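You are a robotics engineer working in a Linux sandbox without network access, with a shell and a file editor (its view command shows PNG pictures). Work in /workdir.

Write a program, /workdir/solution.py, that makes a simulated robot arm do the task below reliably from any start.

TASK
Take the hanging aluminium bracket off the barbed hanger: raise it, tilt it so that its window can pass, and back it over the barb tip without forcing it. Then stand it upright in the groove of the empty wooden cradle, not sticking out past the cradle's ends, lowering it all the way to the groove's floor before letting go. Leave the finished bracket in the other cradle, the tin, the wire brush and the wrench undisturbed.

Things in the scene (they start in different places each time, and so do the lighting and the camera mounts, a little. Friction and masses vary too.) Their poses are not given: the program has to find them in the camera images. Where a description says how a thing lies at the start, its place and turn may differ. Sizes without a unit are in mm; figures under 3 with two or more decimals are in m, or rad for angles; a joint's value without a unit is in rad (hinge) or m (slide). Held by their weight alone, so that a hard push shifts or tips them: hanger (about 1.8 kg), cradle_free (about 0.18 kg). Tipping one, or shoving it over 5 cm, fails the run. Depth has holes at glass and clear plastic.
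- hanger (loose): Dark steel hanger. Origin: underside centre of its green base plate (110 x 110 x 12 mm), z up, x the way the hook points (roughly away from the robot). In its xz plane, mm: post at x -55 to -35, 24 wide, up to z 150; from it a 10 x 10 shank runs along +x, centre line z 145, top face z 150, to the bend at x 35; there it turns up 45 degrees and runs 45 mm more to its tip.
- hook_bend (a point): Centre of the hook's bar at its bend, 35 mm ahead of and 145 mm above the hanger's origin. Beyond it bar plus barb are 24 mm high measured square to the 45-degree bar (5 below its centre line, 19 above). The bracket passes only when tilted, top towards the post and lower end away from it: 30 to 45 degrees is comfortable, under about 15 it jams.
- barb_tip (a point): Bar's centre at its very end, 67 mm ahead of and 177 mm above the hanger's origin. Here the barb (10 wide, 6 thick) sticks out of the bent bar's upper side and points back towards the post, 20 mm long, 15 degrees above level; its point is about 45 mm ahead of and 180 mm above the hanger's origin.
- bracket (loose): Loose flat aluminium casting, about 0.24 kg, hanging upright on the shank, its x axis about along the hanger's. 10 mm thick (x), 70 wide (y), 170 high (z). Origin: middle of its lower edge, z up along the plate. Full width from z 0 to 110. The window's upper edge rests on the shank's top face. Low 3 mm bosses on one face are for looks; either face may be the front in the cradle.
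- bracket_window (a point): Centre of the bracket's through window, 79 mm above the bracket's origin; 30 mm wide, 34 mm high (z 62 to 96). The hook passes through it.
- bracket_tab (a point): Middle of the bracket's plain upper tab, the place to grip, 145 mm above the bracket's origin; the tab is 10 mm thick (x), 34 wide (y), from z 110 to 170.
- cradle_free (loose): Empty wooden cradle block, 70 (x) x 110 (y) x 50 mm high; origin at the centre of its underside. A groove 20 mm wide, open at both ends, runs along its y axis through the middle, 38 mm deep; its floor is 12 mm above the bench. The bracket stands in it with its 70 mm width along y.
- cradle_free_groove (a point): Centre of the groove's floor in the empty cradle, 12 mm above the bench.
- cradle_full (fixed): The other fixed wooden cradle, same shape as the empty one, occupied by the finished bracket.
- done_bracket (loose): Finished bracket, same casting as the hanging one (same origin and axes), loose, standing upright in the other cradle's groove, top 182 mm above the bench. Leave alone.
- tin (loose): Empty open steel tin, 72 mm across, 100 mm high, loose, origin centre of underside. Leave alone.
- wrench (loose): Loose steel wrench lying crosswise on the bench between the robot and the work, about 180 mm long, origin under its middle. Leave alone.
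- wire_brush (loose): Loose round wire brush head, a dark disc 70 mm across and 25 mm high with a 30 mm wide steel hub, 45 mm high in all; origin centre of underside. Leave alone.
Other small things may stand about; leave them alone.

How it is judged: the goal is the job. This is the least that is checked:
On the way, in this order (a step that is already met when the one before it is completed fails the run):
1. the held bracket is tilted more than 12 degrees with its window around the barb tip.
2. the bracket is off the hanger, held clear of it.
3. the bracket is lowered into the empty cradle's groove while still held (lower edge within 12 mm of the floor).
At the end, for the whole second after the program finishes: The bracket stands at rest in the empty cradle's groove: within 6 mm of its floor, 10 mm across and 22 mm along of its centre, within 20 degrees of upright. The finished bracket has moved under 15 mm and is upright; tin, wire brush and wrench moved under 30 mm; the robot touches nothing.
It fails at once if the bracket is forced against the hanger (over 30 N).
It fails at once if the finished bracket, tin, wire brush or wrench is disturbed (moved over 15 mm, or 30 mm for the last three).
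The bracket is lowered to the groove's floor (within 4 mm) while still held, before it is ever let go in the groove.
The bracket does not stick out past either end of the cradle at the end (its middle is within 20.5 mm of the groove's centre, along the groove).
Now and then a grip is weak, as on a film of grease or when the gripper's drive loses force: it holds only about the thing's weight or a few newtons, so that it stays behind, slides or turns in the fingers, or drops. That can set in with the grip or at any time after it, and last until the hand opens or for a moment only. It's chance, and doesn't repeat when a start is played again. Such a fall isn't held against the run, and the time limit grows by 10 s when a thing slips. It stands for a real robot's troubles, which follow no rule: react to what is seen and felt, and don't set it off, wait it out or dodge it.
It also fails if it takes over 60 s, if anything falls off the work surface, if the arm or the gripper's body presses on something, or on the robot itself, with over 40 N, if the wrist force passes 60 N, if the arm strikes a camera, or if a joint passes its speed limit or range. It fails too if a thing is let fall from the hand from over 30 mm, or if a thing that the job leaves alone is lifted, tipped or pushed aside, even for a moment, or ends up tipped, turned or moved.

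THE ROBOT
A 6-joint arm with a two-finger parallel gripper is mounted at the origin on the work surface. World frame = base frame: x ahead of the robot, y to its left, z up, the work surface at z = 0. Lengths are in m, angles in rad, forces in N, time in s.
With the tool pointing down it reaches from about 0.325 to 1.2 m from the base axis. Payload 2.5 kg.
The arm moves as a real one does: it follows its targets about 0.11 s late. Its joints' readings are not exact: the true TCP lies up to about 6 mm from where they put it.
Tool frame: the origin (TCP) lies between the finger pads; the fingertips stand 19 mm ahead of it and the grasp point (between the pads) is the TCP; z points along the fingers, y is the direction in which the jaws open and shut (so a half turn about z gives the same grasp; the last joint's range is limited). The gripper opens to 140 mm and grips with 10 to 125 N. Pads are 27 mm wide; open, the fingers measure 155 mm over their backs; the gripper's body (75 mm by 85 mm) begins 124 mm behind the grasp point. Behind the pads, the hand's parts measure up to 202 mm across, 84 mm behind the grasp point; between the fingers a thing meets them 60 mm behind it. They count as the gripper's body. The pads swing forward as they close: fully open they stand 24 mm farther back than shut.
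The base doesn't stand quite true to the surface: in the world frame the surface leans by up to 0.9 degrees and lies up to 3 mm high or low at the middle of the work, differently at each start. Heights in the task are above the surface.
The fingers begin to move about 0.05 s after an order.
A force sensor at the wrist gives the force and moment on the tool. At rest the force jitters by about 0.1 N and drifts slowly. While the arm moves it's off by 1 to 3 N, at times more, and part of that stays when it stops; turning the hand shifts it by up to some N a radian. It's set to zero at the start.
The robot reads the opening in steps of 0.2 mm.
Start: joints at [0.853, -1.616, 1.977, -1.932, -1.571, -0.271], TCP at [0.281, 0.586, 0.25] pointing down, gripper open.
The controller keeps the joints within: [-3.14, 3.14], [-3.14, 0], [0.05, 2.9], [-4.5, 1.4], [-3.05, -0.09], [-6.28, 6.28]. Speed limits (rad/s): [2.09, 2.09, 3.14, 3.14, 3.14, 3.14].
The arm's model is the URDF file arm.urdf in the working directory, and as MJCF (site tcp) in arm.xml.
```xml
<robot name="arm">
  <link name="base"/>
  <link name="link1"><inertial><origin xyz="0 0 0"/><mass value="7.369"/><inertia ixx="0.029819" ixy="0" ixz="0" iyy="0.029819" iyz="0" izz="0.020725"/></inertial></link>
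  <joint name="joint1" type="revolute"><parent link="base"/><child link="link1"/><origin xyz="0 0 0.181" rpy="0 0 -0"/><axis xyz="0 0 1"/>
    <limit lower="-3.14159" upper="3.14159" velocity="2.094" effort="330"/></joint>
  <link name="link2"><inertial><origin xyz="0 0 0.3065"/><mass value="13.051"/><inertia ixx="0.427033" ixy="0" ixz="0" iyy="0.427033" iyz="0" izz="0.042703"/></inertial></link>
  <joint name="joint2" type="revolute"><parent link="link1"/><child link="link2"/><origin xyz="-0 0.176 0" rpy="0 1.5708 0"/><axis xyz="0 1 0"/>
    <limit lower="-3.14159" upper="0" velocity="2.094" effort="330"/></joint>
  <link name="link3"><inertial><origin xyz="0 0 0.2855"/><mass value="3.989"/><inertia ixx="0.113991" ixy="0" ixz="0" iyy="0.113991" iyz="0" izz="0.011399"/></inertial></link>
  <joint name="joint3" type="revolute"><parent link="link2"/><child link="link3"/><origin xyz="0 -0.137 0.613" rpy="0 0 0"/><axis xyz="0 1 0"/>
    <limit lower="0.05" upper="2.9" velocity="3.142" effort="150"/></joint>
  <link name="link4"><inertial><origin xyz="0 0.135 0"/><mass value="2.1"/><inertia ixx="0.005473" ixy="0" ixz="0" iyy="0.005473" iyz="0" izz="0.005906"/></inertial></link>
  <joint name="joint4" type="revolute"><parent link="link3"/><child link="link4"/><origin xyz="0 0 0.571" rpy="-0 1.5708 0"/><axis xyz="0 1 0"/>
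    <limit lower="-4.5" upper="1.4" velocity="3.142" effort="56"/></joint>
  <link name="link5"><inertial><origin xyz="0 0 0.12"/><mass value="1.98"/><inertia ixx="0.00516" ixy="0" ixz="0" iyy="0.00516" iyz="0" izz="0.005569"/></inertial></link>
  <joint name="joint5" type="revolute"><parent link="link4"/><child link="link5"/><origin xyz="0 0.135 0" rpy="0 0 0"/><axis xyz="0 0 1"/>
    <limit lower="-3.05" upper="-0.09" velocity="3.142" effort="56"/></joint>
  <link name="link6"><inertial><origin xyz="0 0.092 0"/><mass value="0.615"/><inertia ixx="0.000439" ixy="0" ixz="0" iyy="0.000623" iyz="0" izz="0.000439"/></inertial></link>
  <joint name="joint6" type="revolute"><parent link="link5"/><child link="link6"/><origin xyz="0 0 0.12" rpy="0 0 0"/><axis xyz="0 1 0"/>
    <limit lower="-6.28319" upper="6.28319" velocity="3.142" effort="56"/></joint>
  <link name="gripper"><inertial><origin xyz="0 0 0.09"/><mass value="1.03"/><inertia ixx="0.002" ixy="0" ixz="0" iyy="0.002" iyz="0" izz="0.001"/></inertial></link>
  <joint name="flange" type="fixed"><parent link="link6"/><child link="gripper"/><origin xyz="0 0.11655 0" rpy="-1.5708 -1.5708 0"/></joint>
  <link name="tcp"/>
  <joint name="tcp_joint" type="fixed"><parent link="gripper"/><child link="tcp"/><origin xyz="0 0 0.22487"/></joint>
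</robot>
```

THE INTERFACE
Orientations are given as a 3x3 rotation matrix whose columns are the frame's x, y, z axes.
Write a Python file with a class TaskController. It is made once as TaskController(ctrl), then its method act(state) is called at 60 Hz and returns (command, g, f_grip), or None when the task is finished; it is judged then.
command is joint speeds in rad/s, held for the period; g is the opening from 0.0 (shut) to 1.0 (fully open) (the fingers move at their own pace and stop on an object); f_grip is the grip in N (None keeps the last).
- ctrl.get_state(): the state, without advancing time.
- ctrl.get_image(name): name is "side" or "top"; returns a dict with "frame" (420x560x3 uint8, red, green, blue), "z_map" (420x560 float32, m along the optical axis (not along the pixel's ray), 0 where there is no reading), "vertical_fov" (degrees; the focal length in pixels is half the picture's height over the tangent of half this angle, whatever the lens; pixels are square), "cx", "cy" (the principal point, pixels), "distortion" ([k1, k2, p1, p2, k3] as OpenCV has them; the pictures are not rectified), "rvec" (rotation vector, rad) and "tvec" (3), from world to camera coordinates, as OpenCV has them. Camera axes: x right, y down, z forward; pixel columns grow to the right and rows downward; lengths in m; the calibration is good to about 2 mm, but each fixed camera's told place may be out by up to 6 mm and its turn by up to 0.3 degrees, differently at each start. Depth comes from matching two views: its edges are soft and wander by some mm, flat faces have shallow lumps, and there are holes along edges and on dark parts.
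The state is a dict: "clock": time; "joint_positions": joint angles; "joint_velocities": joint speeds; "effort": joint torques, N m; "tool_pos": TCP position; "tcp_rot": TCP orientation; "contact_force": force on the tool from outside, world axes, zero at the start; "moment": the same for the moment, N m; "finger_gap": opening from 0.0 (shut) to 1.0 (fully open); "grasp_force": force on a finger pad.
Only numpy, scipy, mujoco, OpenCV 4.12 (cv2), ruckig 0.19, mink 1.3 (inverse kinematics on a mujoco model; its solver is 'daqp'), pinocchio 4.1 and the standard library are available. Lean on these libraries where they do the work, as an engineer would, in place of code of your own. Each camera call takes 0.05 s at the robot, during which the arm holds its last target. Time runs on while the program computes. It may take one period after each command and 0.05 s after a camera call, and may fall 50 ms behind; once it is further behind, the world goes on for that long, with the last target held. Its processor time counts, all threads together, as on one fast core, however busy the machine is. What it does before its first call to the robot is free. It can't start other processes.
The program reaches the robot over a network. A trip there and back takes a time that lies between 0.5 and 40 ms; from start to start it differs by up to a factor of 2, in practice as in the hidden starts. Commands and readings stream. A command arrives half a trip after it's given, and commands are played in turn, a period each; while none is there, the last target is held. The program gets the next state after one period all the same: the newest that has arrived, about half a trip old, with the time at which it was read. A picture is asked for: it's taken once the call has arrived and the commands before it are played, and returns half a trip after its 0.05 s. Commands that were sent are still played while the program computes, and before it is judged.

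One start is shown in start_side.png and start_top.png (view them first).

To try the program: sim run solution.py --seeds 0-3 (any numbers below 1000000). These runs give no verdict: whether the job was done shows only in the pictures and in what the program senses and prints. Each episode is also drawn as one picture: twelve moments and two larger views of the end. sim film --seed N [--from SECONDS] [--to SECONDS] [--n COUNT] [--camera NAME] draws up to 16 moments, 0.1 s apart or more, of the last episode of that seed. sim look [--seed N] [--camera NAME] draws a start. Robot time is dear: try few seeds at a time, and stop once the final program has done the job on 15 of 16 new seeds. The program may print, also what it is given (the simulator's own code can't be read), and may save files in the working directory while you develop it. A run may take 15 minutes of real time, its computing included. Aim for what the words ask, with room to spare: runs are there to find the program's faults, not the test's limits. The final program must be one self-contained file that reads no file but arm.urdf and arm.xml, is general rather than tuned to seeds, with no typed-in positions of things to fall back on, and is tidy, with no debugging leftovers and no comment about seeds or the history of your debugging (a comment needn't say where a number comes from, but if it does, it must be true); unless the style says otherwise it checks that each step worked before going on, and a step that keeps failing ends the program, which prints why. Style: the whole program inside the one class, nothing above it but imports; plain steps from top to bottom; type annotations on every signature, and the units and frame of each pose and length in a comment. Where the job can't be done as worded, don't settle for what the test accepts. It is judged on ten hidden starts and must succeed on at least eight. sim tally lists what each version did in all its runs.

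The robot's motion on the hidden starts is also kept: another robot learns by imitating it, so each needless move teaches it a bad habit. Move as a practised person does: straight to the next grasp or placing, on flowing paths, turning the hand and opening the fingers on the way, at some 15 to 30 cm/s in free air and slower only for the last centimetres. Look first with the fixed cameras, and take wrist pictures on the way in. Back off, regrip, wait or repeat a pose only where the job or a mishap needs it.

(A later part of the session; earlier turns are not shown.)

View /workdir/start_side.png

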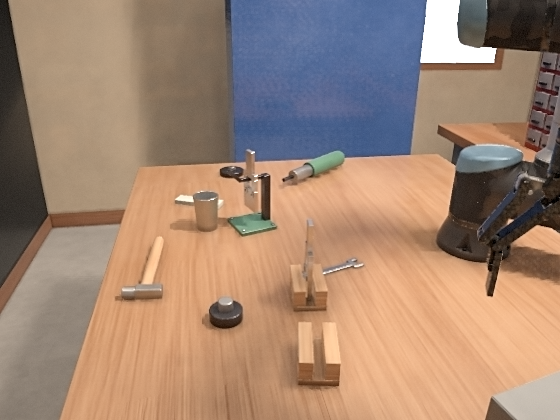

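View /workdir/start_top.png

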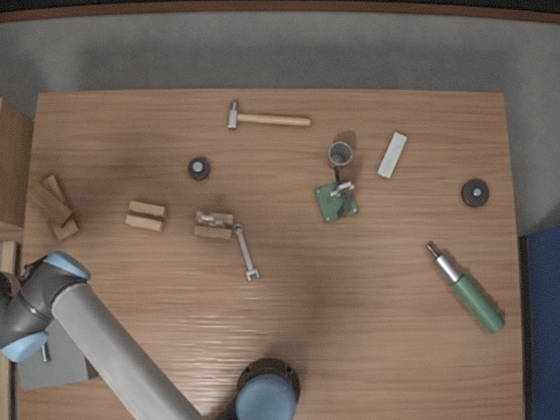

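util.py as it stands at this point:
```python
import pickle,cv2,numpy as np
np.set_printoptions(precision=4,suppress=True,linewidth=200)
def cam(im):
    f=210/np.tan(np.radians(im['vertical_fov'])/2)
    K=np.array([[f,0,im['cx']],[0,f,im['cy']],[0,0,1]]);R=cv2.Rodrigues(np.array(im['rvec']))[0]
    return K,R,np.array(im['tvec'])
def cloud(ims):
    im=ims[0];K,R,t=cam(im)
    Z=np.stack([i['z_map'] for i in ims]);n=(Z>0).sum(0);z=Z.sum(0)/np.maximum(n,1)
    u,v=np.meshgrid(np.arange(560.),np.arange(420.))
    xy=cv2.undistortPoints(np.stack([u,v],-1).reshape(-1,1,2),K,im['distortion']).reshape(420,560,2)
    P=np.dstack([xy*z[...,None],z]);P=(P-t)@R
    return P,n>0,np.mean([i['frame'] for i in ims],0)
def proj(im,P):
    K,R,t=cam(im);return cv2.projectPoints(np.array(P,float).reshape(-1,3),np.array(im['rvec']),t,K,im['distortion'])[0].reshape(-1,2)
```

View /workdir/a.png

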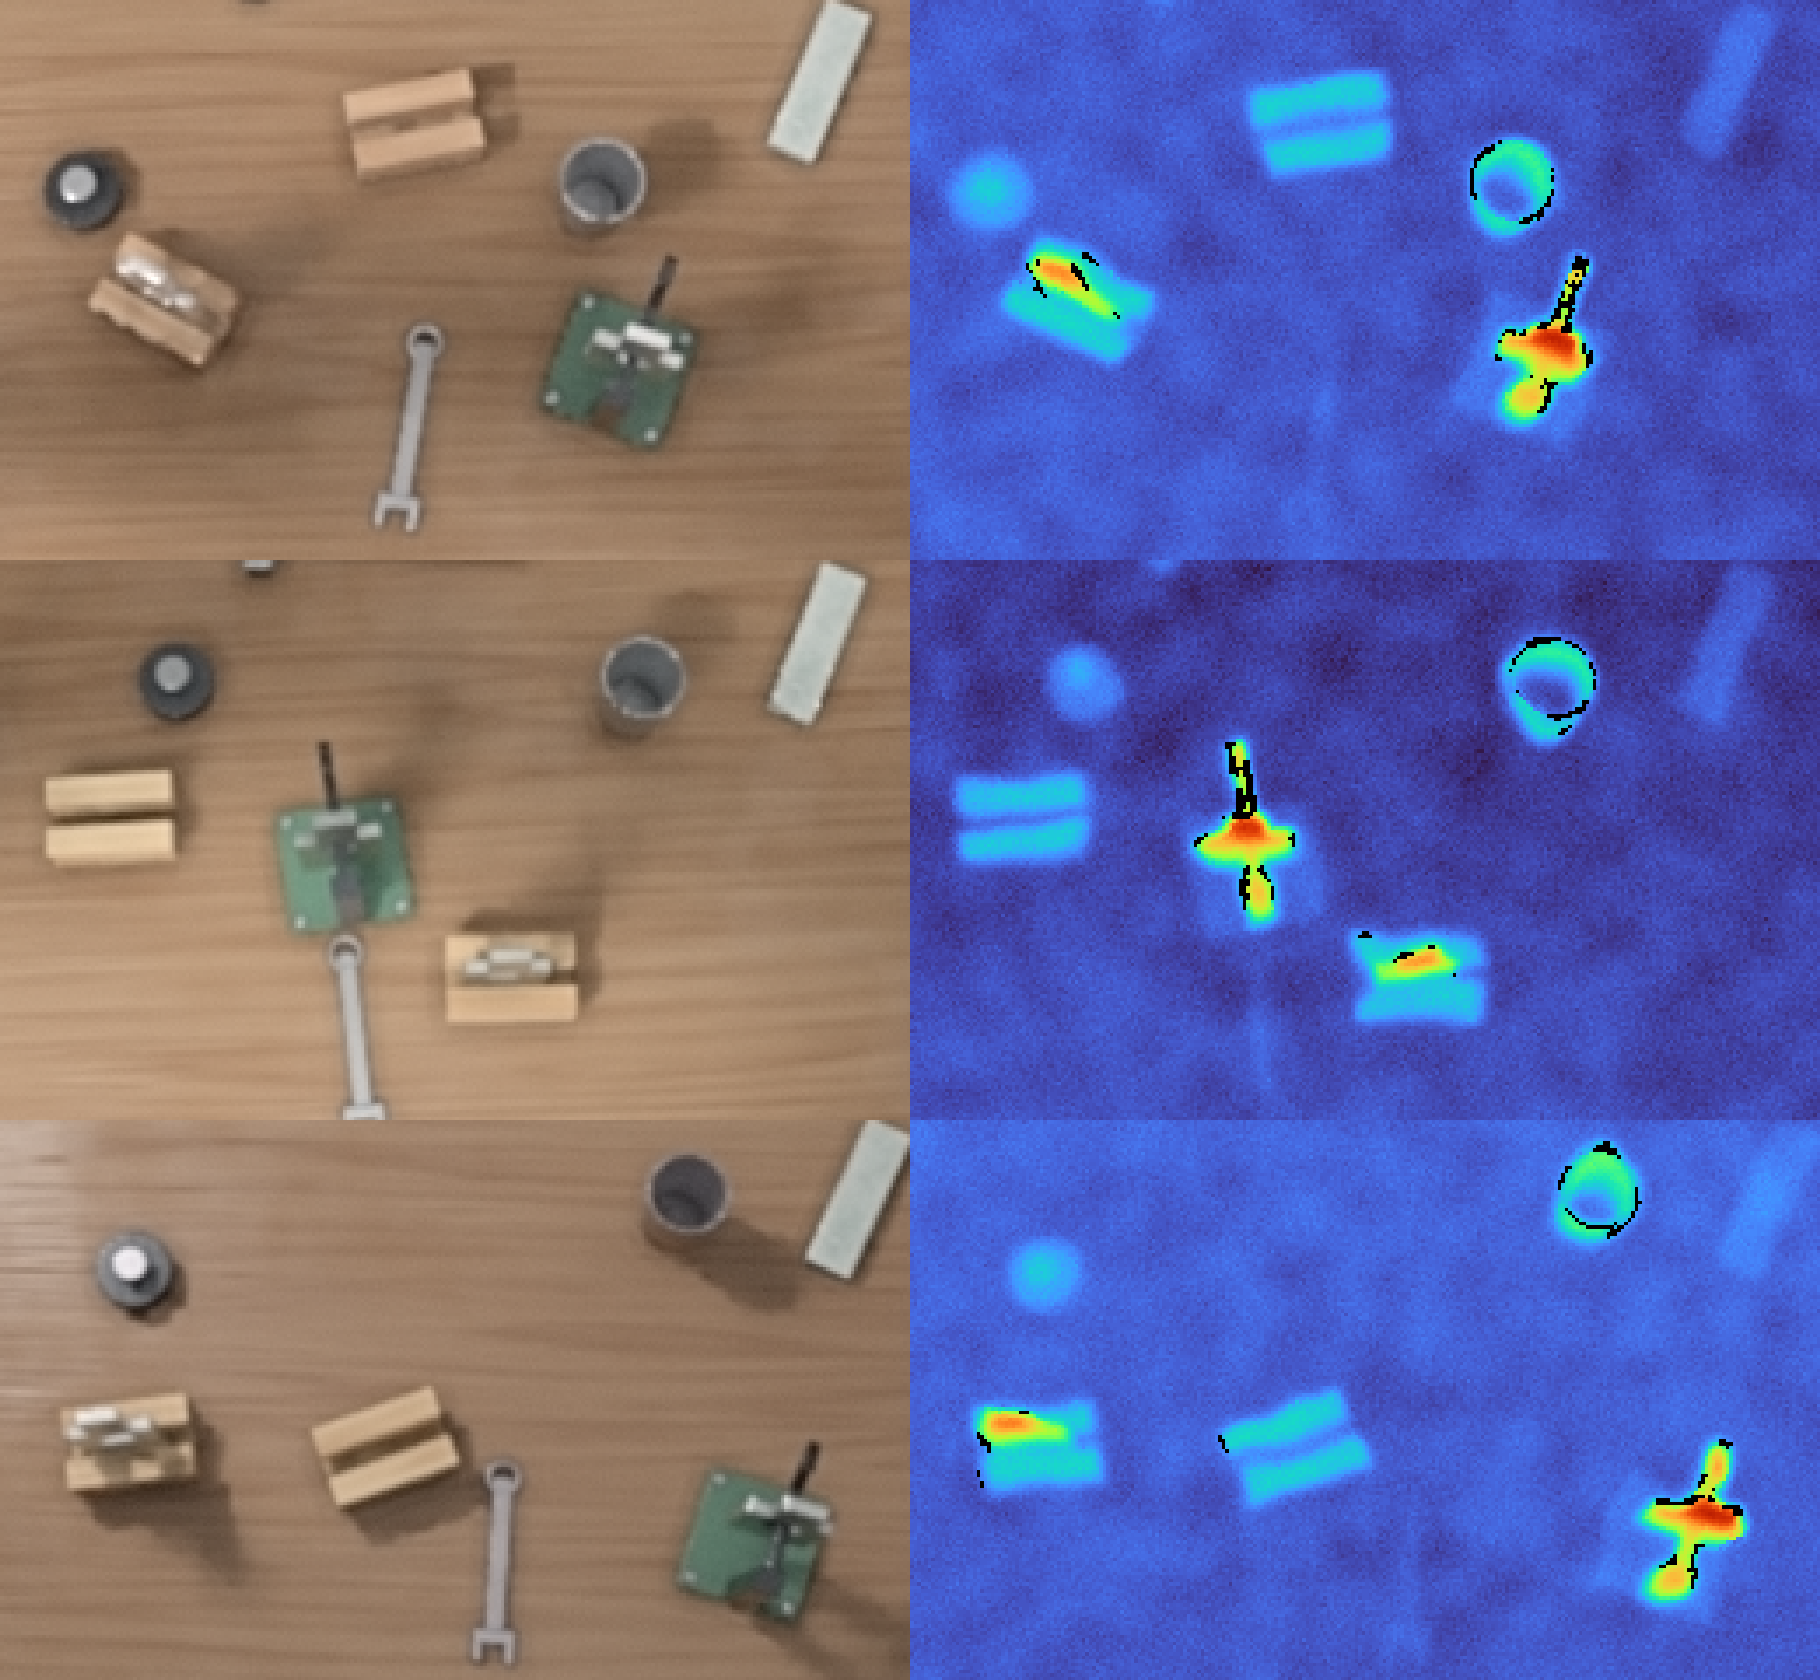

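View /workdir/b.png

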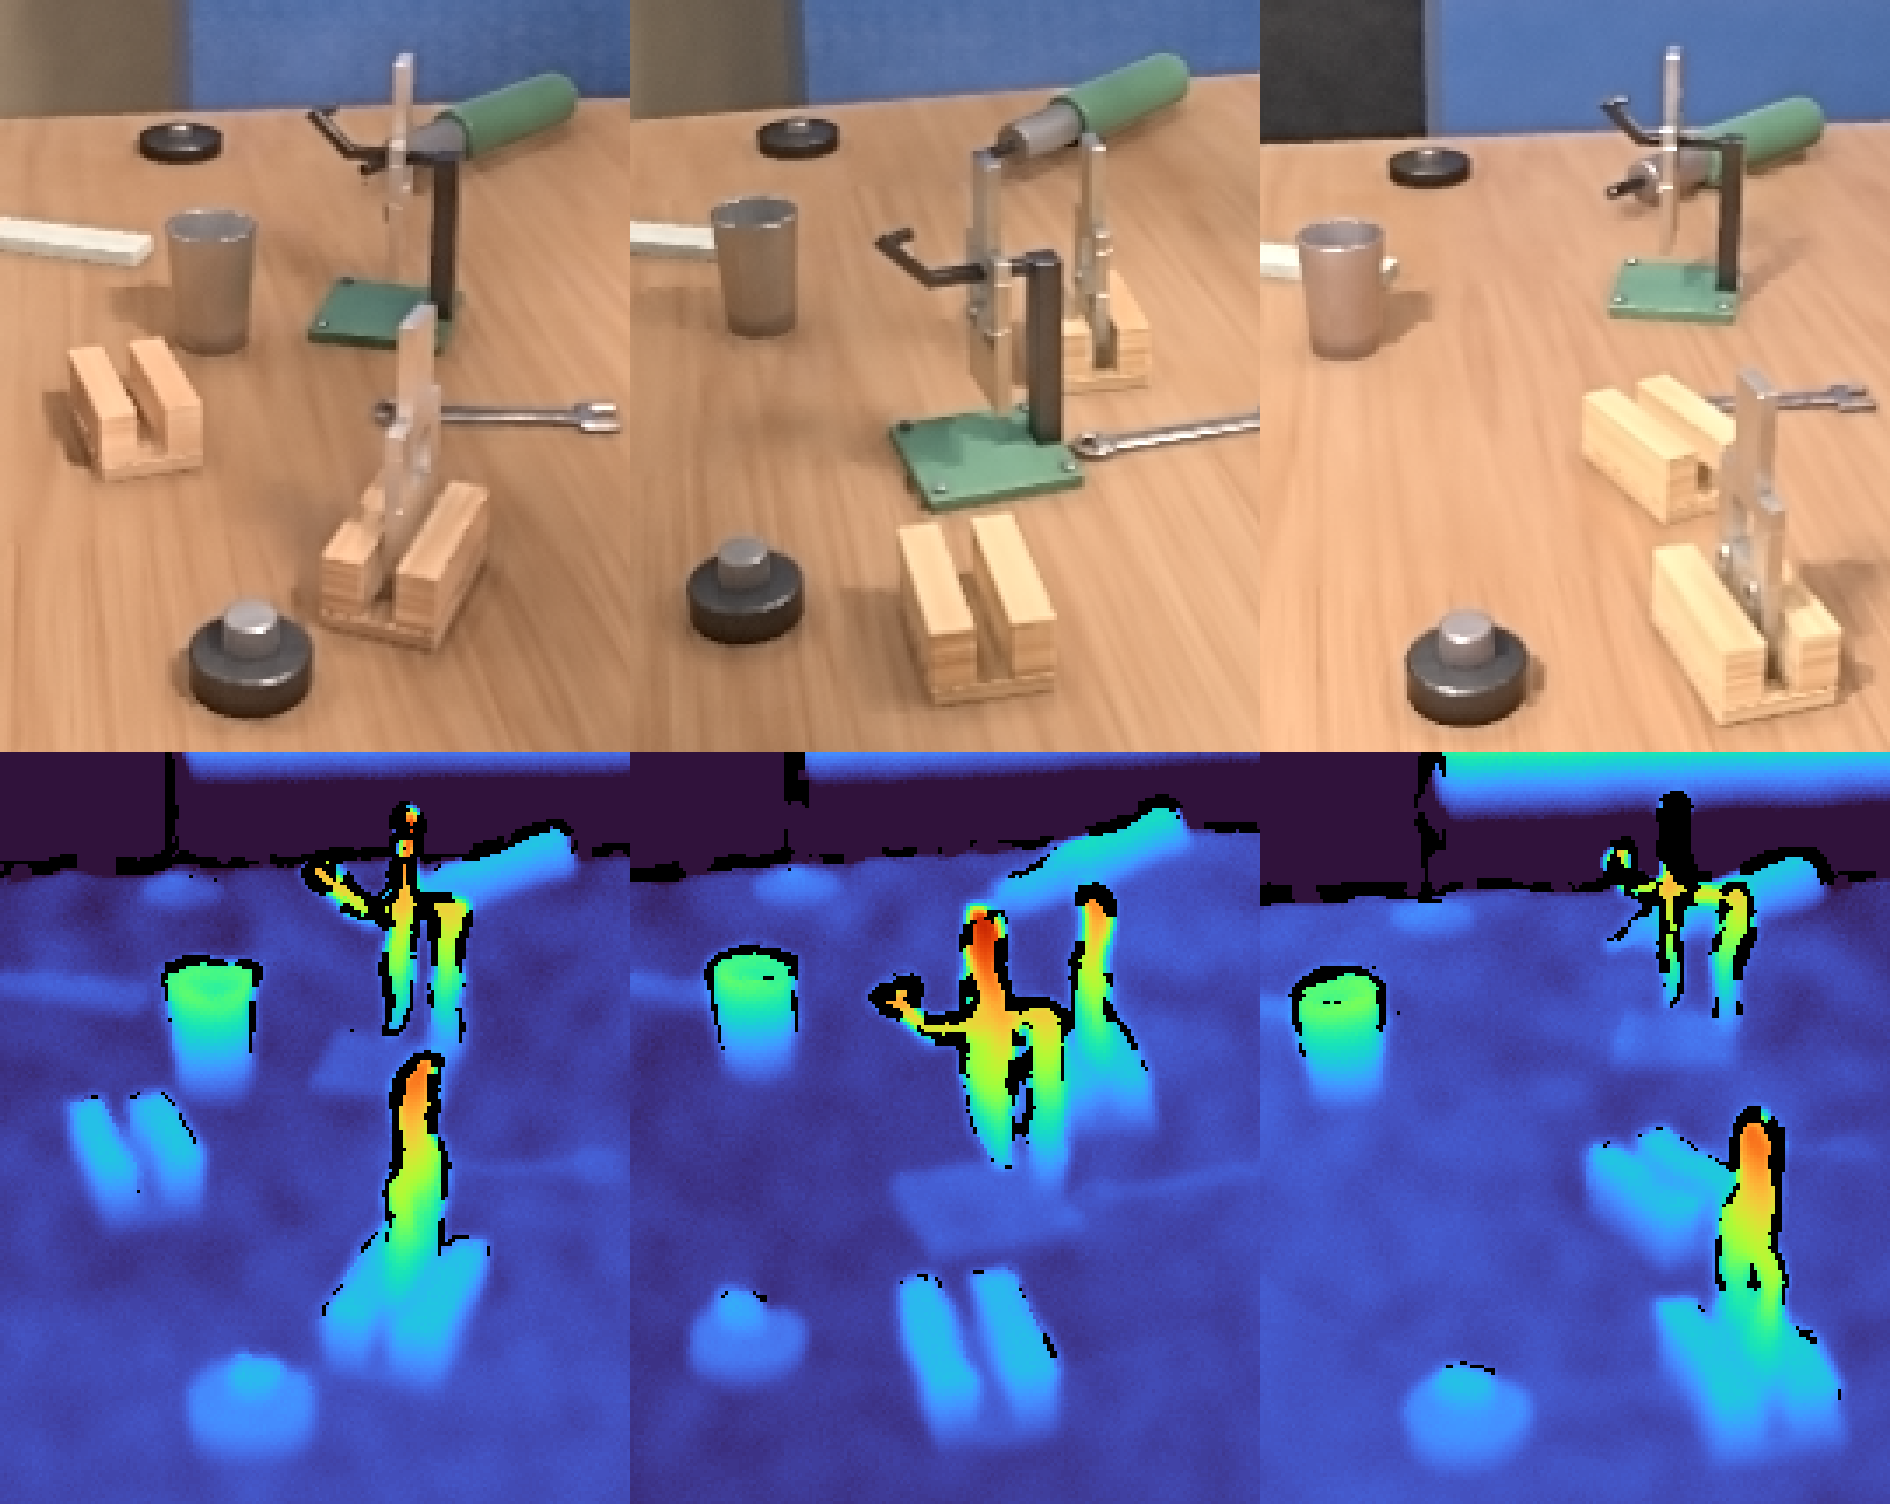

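```bash
cd /workdir; cat > v3.py <<'E'
from util import *
for s in range(8):
  d=pickle.load(open(f'data/s{s}.pkl','rb'))
  for c in ('top','side'):
    P,ok,rgb=cloud(d[c]);p=P[ok]
    p=p[(p[:,0]>.3)&(p[:,0]<.9)&(abs(p[:,1])<.5)&(abs(p[:,2])<.03)]
    A=np.c_[np.ones(len(p)),p[:,0]-.6,p[:,1]];m=np.ones(len(p),bool)
    for i in range(5):
        w=np.linalg.lstsq(A[m],p[m,2],rcond=None)[0];r=p[:,2]-A@w;m=abs(r)<2.5*r[m].std()
    print(s,c,'z %.1f lean %.2f %.2f  sd %.1f'%(w[0]*1e3,*np.degrees(w[1:]),r[m].std()*1e3),end='   ')
  print()
E
python v3.py
cat > geo.py <<'E'
import numpy as np
def box(c,h,a):
    R=np.array([[np.cos(a),-np.sin(a)],[np.sin(a),np.cos(a)]]);return np.array(c,float),np.array(h,float),R
def pts(b,n=25):
    c,h,R=b;t=np.linspace(-1,1,n);o=np.ones(n)
    return np.vstack([np.c_[t,o],np.c_[t,-o],np.c_[o,t],np.c_[-o,t]])*h@R.T+c
def sd(b,p):
    c,h,R=b;q=abs((p-c)@R)-h;return np.linalg.norm(np.maximum(q,0),axis=1)+np.minimum(q.max(1),0)
H=[box((-10,145),(45,5),0),box((35+15.9,145+15.9),(22.5,5),np.pi/4),box((45+9.66,180-2.59),(10,3),-np.radians(15))]
HP=np.vstack([pts(b,60) for b in H])
def clear(x,z,t):
    a=np.radians(t);u=np.array([-np.sin(a),np.cos(a)]);w=np.array([x,z])
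    B=[box(w+u*54,(5,37),a),box(w-u*48,(5,31),a)]
    return [sd(b,HP).min() for b in B], w-u*79+5*np.array([np.cos(a),np.sin(a)])
if __name__=='__main__':
  for t in (0,10,20,30,35,40,45,50):
    print('tilt',t)
    for x in (15,25,30,35,40,45,50,55,60,65,70,75,80):
        zs=np.arange(135,200,.5) if x<72 else np.arange(165,200,.5)
        c=[min(clear(x,z,t)[0]) if abs(z-(145+max(0,x-28)))<14 else -9 for z in zs];i=np.argmax(c)
        print(' %d:%.0f/%.1f'%(x,zs[i],c[i]),end='')
    print()
E
python geo.py
```

```text
0 top z 4.7 lean -0.12 0.56  sd 3.1   0 side z -2.4 lean -0.33 0.63  sd 1.5   
1 top z -2.8 lean -0.86 0.23  sd 3.1   1 side z -4.5 lean -0.88 -0.06  sd 1.6   
2 top z 1.4 lean 0.38 0.67  sd 3.2   2 side z -6.7 lean 0.44 0.71  sd 1.7   
3 top z 8.9 lean 0.69 0.02  sd 3.1   3 side z 2.4 lean 0.84 -0.05  sd 1.7   
4 top z 6.9 lean -0.63 -0.15  sd 3.1   4 side z -2.4 lean -0.69 -0.00  sd 1.7   
5 top z -2.0 lean -0.08 0.75  sd 3.2   5 side z 0.1 lean -0.01 0.89  sd 1.7   
6 top z -2.9 lean -0.67 -0.14  sd 3.1   6 side z 0.2 lean -0.42 0.13  sd 1.6   
7 top z 5.9 lean 0.65 0.66  sd 3.1   7 side z 1.8 lean 0.37 0.73  sd 1.7   
tilt 0
 15:145/12.0 25:146/11.0 30:148/9.0 35:146/4.2 40:144/-0.8 45:164/-1.9 50:166/-0.4 55:167/2.1 60:168/4.6 65:170/6.7 70:174/8.1 75:178/8.1 80:184/8.1
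tilt 10
 15:145/10.9 25:145/10.9 30:146/10.2 35:148/8.5 40:148/4.3 45:165/-0.7 50:168/0.8 55:170/2.7 60:171/5.4 65:172/7.8 70:174/10.0 75:178/10.7 80:184/10.7
tilt 20
 15:145/9.3 25:145/9.3 30:146/9.8 35:148/10.0 40:150/8.2 45:149/3.9 50:168/2.0 55:172/3.3 60:174/5.7 65:175/8.3 70:176/10.8 75:179/12.5 80:184/13.1
tilt 30
 15:145/7.2 25:146/7.3 30:146/8.4 35:148/9.7 40:150/10.1 45:151/7.3 50:170/3.3 55:174/4.1 60:176/5.5 65:178/8.2 70:179/10.8 75:181/12.9 80:200/16.5
tilt 35
 15:145/6.1 25:146/6.6 30:146/7.6 35:148/9.2 40:150/10.9 45:152/8.8 50:170/3.8 55:174/4.4 60:178/5.6 65:179/8.0 70:180/10.6 75:200/13.9 80:200/18.0
tilt 40
 15:145/4.8 25:146/5.4 30:148/6.9 35:149/8.8 40:151/10.8 45:153/9.9 50:154/5.7 55:174/4.6 60:178/5.4 65:180/7.8 70:200/11.6 75:200/15.4 80:200/19.5
tilt 45
 15:145/3.5 25:146/4.4 30:148/6.3 35:150/8.5 40:152/10.5 45:154/10.9 50:154/7.4 55:175/4.9 60:180/5.3 65:182/7.4 70:200/13.3 75:200/16.9 80:200/21.0
tilt 50
 15:145/2.1 25:146/3.4 30:148/5.5 35:150/7.6 40:152/9.6 45:155/11.5 50:155/8.0 55:174/4.5 60:180/4.7 65:196/8.4 70:200/14.8 75:200/18.5 80:200/22.6
```

```bash
cd /workdir; cat > per.py <<'E'
from collections.abc import Callable, Generator
from types import SimpleNamespace
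from typing import Any

import cv2
import mujoco
import numpy as np
from scipy.interpolate import CubicSpline
from scipy.optimize import least_squares
from scipy.spatial.transform import Rotation


class TaskController:
    # Shapes as boxes in each thing's own frame: centre (mm), half sizes (mm), turn about y (degrees).
    SHAPES = {
        "hanger": [(0, 0, 6, 55, 55, 6, 0), (-45, 0, 81, 10, 12, 69, 0), (0, 0, 145, 35, 5, 5, 0),
                   (50.9, 0, 160.9, 22.5, 5, 5, -45), (54.7, 0, 177.4, 10, 5, 3, 15)],
        "bracket": [(0, 0, 31, 5, 35, 31, 0), (0, 25, 79, 5, 10, 17, 0), (0, -25, 79, 5, 10, 17, 0),
                    (0, 0, 103, 5, 35, 7, 0), (0, 0, 140, 5, 17, 30, 0)],
        "cradle": [(0, 0, 6, 35, 55, 6, 0), (22.5, 0, 31, 12.5, 55, 19, 0), (-22.5, 0, 31, 12.5, 55, 19, 0)],
    }
    UNKNOWNS = {
        "top": [0.003] * 3 + [0.0022] * 3 + [0.003],
        "side": [0.003] * 3 + [0.0022] * 3 + [0.003],
        "bench": [0.002, 0.009, 0.009],
        "hanger": [0.05, 0.05, 0.3],
        "hung": [0.02, 0.003, 0.04],
        "cradle": [0.05, 0.05, 0.3],
    }
    CELL = 0.003
    MAP_ORIGIN = np.array([0.25, -0.60])
    MAP_SIZE = (250, 400)

    def __init__(self, ctrl):
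        self.ctrl = ctrl
        ends = np.cumsum([len(s) for s in self.UNKNOWNS.values()])
        self.slot = {k: slice(e - len(s), e) for (k, s), e in zip(self.UNKNOWNS.items(), ends)}
        self.sigma = np.concatenate(list(self.UNKNOWNS.values()))
        self.belief = np.zeros(len(self.sigma))
        self.information = np.diag(self.sigma ** -2.0)
        self.shapes = {k: self.make_shape(v) for k, v in self.SHAPES.items()}

    @staticmethod
    def pose(x=0.0, y=0.0, z=0.0, rx=0.0, ry=0.0, rz=0.0):
        T = np.eye(4)
        T[:3, :3] = cv2.Rodrigues(np.array([rx, ry, rz], float))[0]
        T[:3, 3] = x, y, z
        return T

    @staticmethod
    def apply(T, points):
        return points @ T[:3, :3].T + T[:3, 3]

    def make_shape(self, boxes):
        frames = [self.pose(*np.array(b[:3]) / 1000, ry=np.radians(b[6])) for b in boxes]
        halves = np.array(boxes, float)[:, 3:6] / 1000
        points, tangents, probes = [], [], []
        for T, half in zip(frames, halves):
            for axis in range(3):
                a, b = np.eye(3)[(axis + 1) % 3], np.eye(3)[(axis + 2) % 3]
                count = max(1, int(2 * half[axis] / 0.006) - 1)
                quadrants = np.array([a + b, a - b, b - a, -a - b])
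                for corner in quadrants * half:
                    for step in (np.arange(count) - (count - 1) / 2) * 0.006:
                        point = corner + step * np.eye(3)[axis]
                        points.append(self.apply(T, point))
                        tangents.append(T[:3, axis])
                        probes.append(self.apply(T, point + 0.0005 * quadrants))
        filled = np.any([(abs(self.apply(np.linalg.inv(T), np.array(probes))) < h).all(-1) for T, h in zip(frames, halves)], 0)
        real = filled.sum(1) == 1
        return SimpleNamespace(frames=frames, halves=halves, points=np.array(points)[real], tangents=np.array(tangents)[real])

    def bench(self, x):
        z, rx, ry = x[self.slot["bench"]]
        return self.pose(0.6, 0, z, rx, ry) @ self.pose(-0.6)

    def place(self, thing, x):
        if thing == "bracket":
            a, b, yaw = x[self.slot["hung"]]
            return self.place("hanger", x) @ self.pose(a, b, 0.054, rz=yaw)
        a, b, yaw = x[self.slot[thing]]
        return self.bench(x) @ self.pose(a, b, rz=yaw)

    def camera(self, view, x):
        return self.pose(*x[self.slot[view.name]][:6]) @ view.told

    def photograph(self, name, count):
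        shots = [self.ctrl.get_image(name) for _ in range(count)]
        shot = shots[0]
        focal = shot["frame"].shape[0] / 2 / np.tan(np.radians(shot["vertical_fov"]) / 2)
        depths = np.array([s["z_map"] for s in shots])
        return SimpleNamespace(
            name=name, focal=focal, lens=np.array(shot["distortion"], float),
            matrix=np.array([[focal, 0, shot["cx"]], [0, focal, shot["cy"]], [0, 0, 1]]),
            told=self.pose(*shot["tvec"], *shot["rvec"]),
            colour=np.mean([s["frame"] for s in shots], 0, dtype=np.float32),
            depth=depths.sum(0) / np.maximum((depths > 0).sum(0), 1))

    @staticmethod
    def rays(view, pixels):
        flat = cv2.undistortPoints(np.asarray(pixels, float).reshape(-1, 1, 2), view.matrix, view.lens)[:, 0]
        return np.c_[flat, np.ones(len(flat))]

    def pixels(self, view, points):
        seen = self.apply(self.camera(view, self.belief), points)
        return cv2.projectPoints(seen, np.zeros(3), np.zeros(3), view.matrix, view.lens)[0][:, 0]

    def cloud(self, view, stride=1):
        rows, cols = np.nonzero(view.depth[::stride, ::stride])
        rows, cols = rows * stride, cols * stride
        local = self.rays(view, np.c_[cols, rows]) * view.depth[rows, cols, None]
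        return local, view.colour[rows, cols]

    def to_bench(self, view, local, x):
        return self.apply(np.linalg.inv(self.camera(view, x) @ self.bench(x)), local * (1 + x[self.slot[view.name]][6]))

    def solve(self, terms, start, prior):
        mean, information = prior
        root = np.linalg.cholesky(information).T
        def residuals(x):
            r = np.concatenate([term(x) for term in terms])
            return np.r_[np.sign(r) * np.sqrt(np.log1p(4 * r * r) / 4), root @ (x - mean)]
        fit = least_squares(residuals, start, x_scale=self.sigma, max_nfev=4)
        self.belief, self.information = fit.x, fit.jac.T @ fit.jac

    def bench_term(self, view):
        local = self.cloud(view, 8)[0]
        p = self.to_bench(view, local, self.belief)
        local = local[(p[:, 0] > 0.3) & (p[:, 0] < 0.9) & (abs(p[:, 1]) < 0.5) & (abs(p[:, 2]) < 0.025)]
        return lambda x: self.to_bench(view, local, x)[:, 2] / 0.012

    def visible(self, view, things, thing):
        shape = self.shapes[thing]
        T = self.place(thing, self.belief)
        points = self.apply(T, shape.points)
        eye = np.linalg.inv(self.camera(view, self.belief))[:3, 3]
        clear = np.ones(len(points), bool)
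        for other in things:
            for frame, half in zip(self.shapes[other].frames, self.shapes[other].halves):
                inverse = np.linalg.inv(self.place(other, self.belief) @ frame)
                start = self.apply(inverse, points)
                ray = self.apply(inverse, eye) - start
                near, far = np.sort([(half - 1e-5 - start) / ray, (1e-5 - half - start) / ray], axis=0)
                clear &= np.maximum(near.max(1), 0) > far.min(1)
        return shape.points[clear], points[clear], shape.tangents[clear] @ T[:3, :3].T

    def edge_term(self, view, things, thing, reach):
        local, points, tangents = self.visible(view, things, thing)
        at = self.pixels(view, points)
        along = self.pixels(view, points + 0.003 * tangents) - at
        along /= np.linalg.norm(along, axis=1, keepdims=True)
        normal = along[:, ::-1] * [1, -1]
        span = int(4 * (1.5 * reach + 4))
        steps = np.arange(-span, span + 1) / 4
        grid = (at[:, None] + steps[:, None] * normal[:, None]).astype(np.float32)
        strip = sum(cv2.remap(view.colour, grid + np.float32(k * along[:, None]), None, cv2.INTER_CUBIC) for k in (-0.7, 0, 0.7)) / 3
        strength = np.linalg.norm(strip[:, 4:] - strip[:, :-4], axis=2)
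        steps, span = steps[2:-2], span - 2
        score = strength / (strength + 20)
        shifts = np.mgrid[-reach:reach + 0.1:0.5, -reach:reach + 0.1:0.5].reshape(2, -1).T
        index = np.rint(shifts @ normal.T * 4).astype(int) + span
        rows = np.arange(len(at))
        shift = shifts[score[rows, index].sum(1).argmax()]
        peaks = (strength >= np.roll(strength, 1, 1)) & (strength > np.roll(strength, -1, 1)) & (strength > 5)
        off = steps - (normal @ shift)[:, None]
        merit = peaks * score * np.exp(-off ** 2 / 2) * (abs(off) < 1.8)
        best = merit.argmax(1)
        good = merit[rows, best] > 0
        hit = (at + steps[best, None] * normal)[good]
        planes = np.cross(self.rays(view, hit), self.rays(view, hit + along[good]))
        planes *= (view.focal * score[rows, best][good] ** 0.5 / np.linalg.norm(planes, axis=1))[:, None]
        local = local[good]
        self.dbg[view.name, thing] = (at, hit, good.mean(), shift, score[rows, best][good].sum()/len(at))
        def term(x):
            seen = self.apply(self.camera(view, x) @ self.place(thing, x), local)
            return (seen * planes).sum(1) / seen[:, 2]
        return term

    def height_map(self, view):
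        local, colour = self.cloud(view)
        p = self.to_bench(view, local, self.belief)
        cell = np.floor((p[:, :2] - self.MAP_ORIGIN) / self.CELL + 0.5).astype(int)
        inside = ((cell >= 0) & (cell < self.MAP_SIZE)).all(1)
        heights = np.full(self.MAP_SIZE, -1, np.float32)
        np.maximum.at(heights, tuple(cell[inside].T), p[inside, 2])
        heights = np.where(heights > -1, heights, cv2.dilate(heights, np.ones((3, 3))))
        return np.maximum(heights, 0), p[inside], colour[inside]

    def survey(self):
        self.dbg = {}
        top, side = self.photograph("top", 3), self.photograph("side", 2)
        prior = self.belief.copy(), self.information
        benches = [self.bench_term(top), self.bench_term(side)]
        self.solve(benches, self.belief, prior)
        self.heights, points, colour = self.height_map(top)
        # hanger
        green = (colour[:, 1] > 1.15 * colour[:, 0]) & (colour[:, 1] > 1.05 * colour[:, 2]) & (points[:, 2] < 0.03)
        tall = points[(points[:, 2] > 0.19) & (points[:, 2] < 0.24), :2]
        plate = points[green, :2]
        near = np.linalg.norm(tall[:, None] - plate, axis=2) < 0.085
        tab = tall[near.sum(1).argmax()]
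        tab = np.median(tall[np.linalg.norm(tall - tab, axis=1) < 0.04], axis=0)
        plate = plate[np.linalg.norm(plate - tab, axis=1) < 0.105]
        centre, size, angle = cv2.minAreaRect(plate.astype(np.float32))
        hook = points[(points[:, 2] > 0.12) & (np.linalg.norm(points[:, :2] - centre, axis=1) < 0.08), :2] - centre
        yaws = np.radians(angle + 90 * np.arange(4))
        yaws = np.arctan2(np.sin(yaws), np.cos(yaws))
        yaw = min(yaws, key=abs)
        self.belief[self.slot["hanger"]] = *centre, yaw
        self.belief[self.slot["hung"]][0] = (tab - centre) @ [np.cos(yaw), np.sin(yaw)]
        # cradle
        u, v = np.mgrid[-25:26, -25:26] * self.CELL
        best = []
        for yaw in np.radians(np.arange(-90, 90, 4)):
            a, b = abs(u * np.cos(yaw) + v * np.sin(yaw)), abs(v * np.cos(yaw) - u * np.sin(yaw))
            template = cv2.GaussianBlur(np.float32((a < 0.035) * (b < 0.055) * np.where(a < 0.01, 0.012, 0.05)), (0, 0), 1.2)
            cost = cv2.matchTemplate(self.heights, template, cv2.TM_SQDIFF, mask=np.float32((a < 0.045) & (b < 0.065)))
            least, _, (col, row), _ = cv2.minMaxLoc(cost)
            best.append((least, *(self.MAP_ORIGIN + (np.array([row, col]) + 25) * self.CELL), yaw))
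        self.belief[self.slot["cradle"]] = min(best)[1:]
        self.dbg['coarse'] = size, min(best)[0], self.belief.copy()
        for name in ("hanger", "hung", "cradle"):
            prior[0][self.slot[name]] = self.belief[self.slot[name]]
        prior[0][self.slot["hung"]] = 0
        things = ["hanger", "bracket", "cradle"]
        for stage in ([(top, "hanger", 3), (top, "bracket", 3), (top, "cradle", 3)],
                      [(top, t, 1) for t in things] + [(side, "hanger", 8)],
                      [(top, t, 1) for t in things] + [(side, t, 3) for t in things],
                      [(v, t, 0) for t in things for v in (top, side)],
                      [(v, t, 0) for t in things for v in (top, side)]):
            self.solve(benches + [self.edge_term(v, things, t, r) for v, t, r in stage], self.belief, prior)
        self.views = top, side
E
cat > tp.py <<'E'
import sys,time,importlib,pickle,cv2,numpy as np
np.set_printoptions(precision=1,suppress=True,linewidth=220)
cv2.setNumThreads(1)
from per import TaskController as T
class C:
    def __init__(s,d): s.d=d;s.i=0
    def get_image(s,n): s.i+=1;return s.d[n][s.i%3]
rows=[]
for s in range(8):
    t=T(C(pickle.load(open(f'data/s{s}.pkl','rb'))));t0=time.process_time();t.survey()
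    b=t.belief*1e3;c=t.dbg['coarse'];sd=np.sqrt(np.diag(np.linalg.inv(t.information)))*1e3
    print(s,'%.2fs'%(time.process_time()-t0),np.array(c[0])*1e3,c[1],*[(k,b[v]) for k,v in t.slot.items()],sep=' ')
    print('   d coarse',(b-c[2]*1e3)[17:],'sd',sd[14:],[(round(float(v[2]),2),round(float(v[4]),2)) for k,v in t.dbg.items() if k!='coarse'])
    row=[]
    for v in t.views:
        for th in (['hanger','bracket'],['cradle']):
            at=np.vstack([t.pixels(v,t.visible(v,['hanger','bracket','cradle'],x)[1]) for x in th]);m=(at.min(0)+at.max(0))/2;k=4 if(v.name=='side' and len(th)>1) else 6
            M=np.array([[k,0,240-k*m[0]],[0,k,240-k*m[1]]]);I=cv2.warpAffine(v.colour[...,::-1].astype(np.uint8),M,(480,480),flags=cv2.INTER_CUBIC)
            for p in at: cv2.circle(I,tuple(np.int32((M@[*p,1])*16)),20,(0,0,255),-1,cv2.LINE_AA,4)
            row.append(I)
    rows.append(np.hstack(row))
cv2.imwrite('a.png',np.vstack(rows[:4]));cv2.imwrite('b.png',np.vstack(rows[4:]))
E
OMP_NUM_THREADS=1 OPENBLAS_NUM_THREADS=1 python tp.py
```

View /workdir/a.png

```text
0 0.77s [98.7 98.6] 0.211293563246727 ('top', array([-0.9, -1.5, -2.5,  1.3, -0.8,  0.4,  0.8])) ('side', array([ 0.8,  1.3,  1.6, -1.1,  0.3, -0.5,  1. ])) ('bench', array([0.4, 9.1, 4.3])) ('hanger', array([ 463.4, -198.1, -390. ])) ('hung', array([-6.4,  0.1, 47.4])) ('cradle', array([681. , -24.2, 182.2]))
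   d coarse [ -4.1  -1.2 -15.1   1.3   0.1  47.4  -4.   -0.2   7.6] sd [ 1.7  1.8  2.1  3.   3.   8.4  0.6  0.7 18.1  2.9  3.1  7.3] [(1.0, 0.46), (0.96, 0.61), (1.0, 0.65), (0.95, 0.67), (0.92, 0.54), (1.0, 0.75)]
1 0.75s [100.7 101.2] 0.17670761048793793 ('top', array([-2.3,  1.6,  0.3, -0.8, -3.5,  0.2, -0.2])) ('side', array([-1.8,  1.6,  2.9,  0.9, -0.5, -1. , -1.5])) ('bench', array([-1.4, -0.5, 13.7])) ('hanger', array([530.9,  52. , 111.1])) ('hung', array([ -5.3,   0. , -21.9])) ('cradle', array([575.9, 255.3,  20.3]))
   d coarse [  2.8  -4.5 -10.5   3.7   0.  -21.9   1.9  -2.7 -14.6] sd [ 1.7  1.8  2.2  2.9  2.9  7.6  0.5  0.6 14.6  2.8  2.9  6.4] [(0.98, 0.51), (0.97, 0.51), (0.97, 0.69), (1.0, 0.74), (0.97, 0.58), (1.0, 0.71)]
2 0.74s [69.5 90.3] 0.18084871768951416 ('top', array([ 4.5, -2.1,  1.8,  0.5,  1.8,  2.5,  2.6])) ('side', array([ 2.7,  3.6, -3.2, -0.9, -0.8,  0.6, -2.9])) ('bench', array([-1.5, 11.6, -6.8])) ('hanger', array([ 505.7,  319.1, -557.6])) ('hung', array([ 8.6, -5.3, 15.1])) ('cradle', array([ 673.2,   59.9, -363.4]))
   d coarse [  2.9  20.6 120.4   7.5  -5.3  15.1  -2.8   5.9  20.6] sd [ 1.7  1.8  2.2  2.9  2.9 12.2  0.5  1.5 18.5  3.   2.9 10.4] [(0.82, 0.43), (0.92, 0.5), (1.0, 0.68), (0.86, 0.52), (0.71, 0.31), (0.93, 0.45)]
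3 0.74s [102.2 100.4] 0.10056149959564209 ('top', array([ 1.6, -1. , -2.5,  0.2,  0.7,  0.8,  3.4])) ('side', array([ 0.9,  0.8, -1.3,  0. , -0.6,  1.2,  2.4])) ('bench', array([  1.1,   0.2, -12.3])) ('hanger', array([ 403.4, -292.1, -281.9])) ('hung', array([ 8.5, -0.3, 20.2])) ('cradle', array([478.4,  32.4, 375.1]))
   d coarse [-2.8  3.4 -3.6  4.3 -0.3 20.2 -2.6  2.4 -8.9] sd [ 1.7  1.8  2.2  3.1  3.2  9.8  0.6  0.9 17.1  2.9  3.1  9.7] [(1.0, 0.52), (0.96, 0.59), (1.0, 0.72), (1.0, 0.75), (0.99, 0.71), (0.97, 0.61)]
4 0.73s [100.2 100.7] 0.11633603274822235 ('top', array([-0.7,  1.6, -2.9, -1.4, -0.1, -0.9,  2.8])) ('side', array([-2.4,  1.8,  0.9, -1.5, -0.5, -0.2,  1.8])) ('bench', array([ 0.2, -1.3,  9.6])) ('hanger', array([ 519.7,  181.1, -316.5])) ('hung', array([10.7,  0.2, 67.1])) ('cradle', array([ 538.3,  -92.3, -269. ]))
   d coarse [  5.   -0.8  33.   -0.8   0.2  67.1   6.3   0.7 -24.6] sd [ 1.7  1.7  2.1  2.9  2.9  8.5  0.4  0.9 12.8  3.   3.   8.9] [(0.99, 0.47), (0.93, 0.55), (0.93, 0.64), (1.0, 0.76), (1.0, 0.71), (0.94, 0.61)]
5 0.75s [102.6 101.9] 0.12635831534862518 ('top', array([ 0.9,  0.6,  0.7, -0.9,  0.8,  0.6, -0.3])) ('side', array([-0.3,  0.2, -1. , -1. , -0.8,  0. ,  2.5])) ('bench', array([-0.3, 14.1,  0.4])) ('hanger', array([ 549.3,   61. , -101.9])) ('hung', array([-7.6, -0.2, 43.6])) ('cradle', array([ 556.6, -306.1, -214.5]))
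   d coarse [ 0.1  2.5 -6.   5.6 -0.2 43.6  0.6  2.9 29.9] sd [ 1.7  1.8  2.2  2.9  3.   7.8  0.5  0.6 15.6  3.1  3.2  9.4] [(1.0, 0.54), (1.0, 0.56), (0.99, 0.66), (0.98, 0.77), (0.95, 0.59), (1.0, 0.68)]
6 0.75s [99.6 82. ] 0.12954674661159515 ('top', array([ 1.1,  0.1,  1.2, -0.6,  1.3, -2. , -1. ])) ('side', array([ 0.4, -1.2, -1.6, -0.1,  2. ,  0.6, -1.1])) ('bench', array([ 0.2, -0.8,  8.8])) ('hanger', array([ 467.6, -317.4, -672.9])) ('hung', array([25. , -3.5, 39.2])) ('cradle', array([ 544.1,  310.3, -135.1]))
   d coarse [ -0.   -3.9 -14.8  -0.5  -3.5  39.2   0.1   1.3  39.4] sd [ 1.7  1.8  2.2  3.1  3.1 12.8  1.   1.  25.6  2.7  2.9  6.6] [(0.74, 0.3), (0.83, 0.45), (0.93, 0.6), (0.9, 0.56), (0.82, 0.47), (1.0, 0.69)]
7 0.73s [98.7 99.4] 0.133778378367424 ('top', array([ 0.7,  1.7, -1.6,  0.6,  0.1,  0.1,  2.4])) ('side', array([-1.7,  0.1, -1.3,  0.2, -0.6, -1.3,  1.3])) ('bench', array([ 0.8, 11.8, -7.7])) ('hanger', array([ 434.3, -307.8, -238.7])) ('hung', array([ 3. , -0.7, 74.2])) ('cradle', array([553.4, 120.1, 260.5]))
   d coarse [ 2.8  2.2  2.   2.6 -0.7 74.2  3.4 -2.9 16.2] sd [ 1.7  1.8  2.2  3.1  3.1  9.2  0.5  0.8 16.5  2.8  3.   7.7] [(0.99, 0.52), (1.0, 0.6), (1.0, 0.67), (1.0, 0.7), (0.99, 0.64), (0.99, 0.68)]
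```

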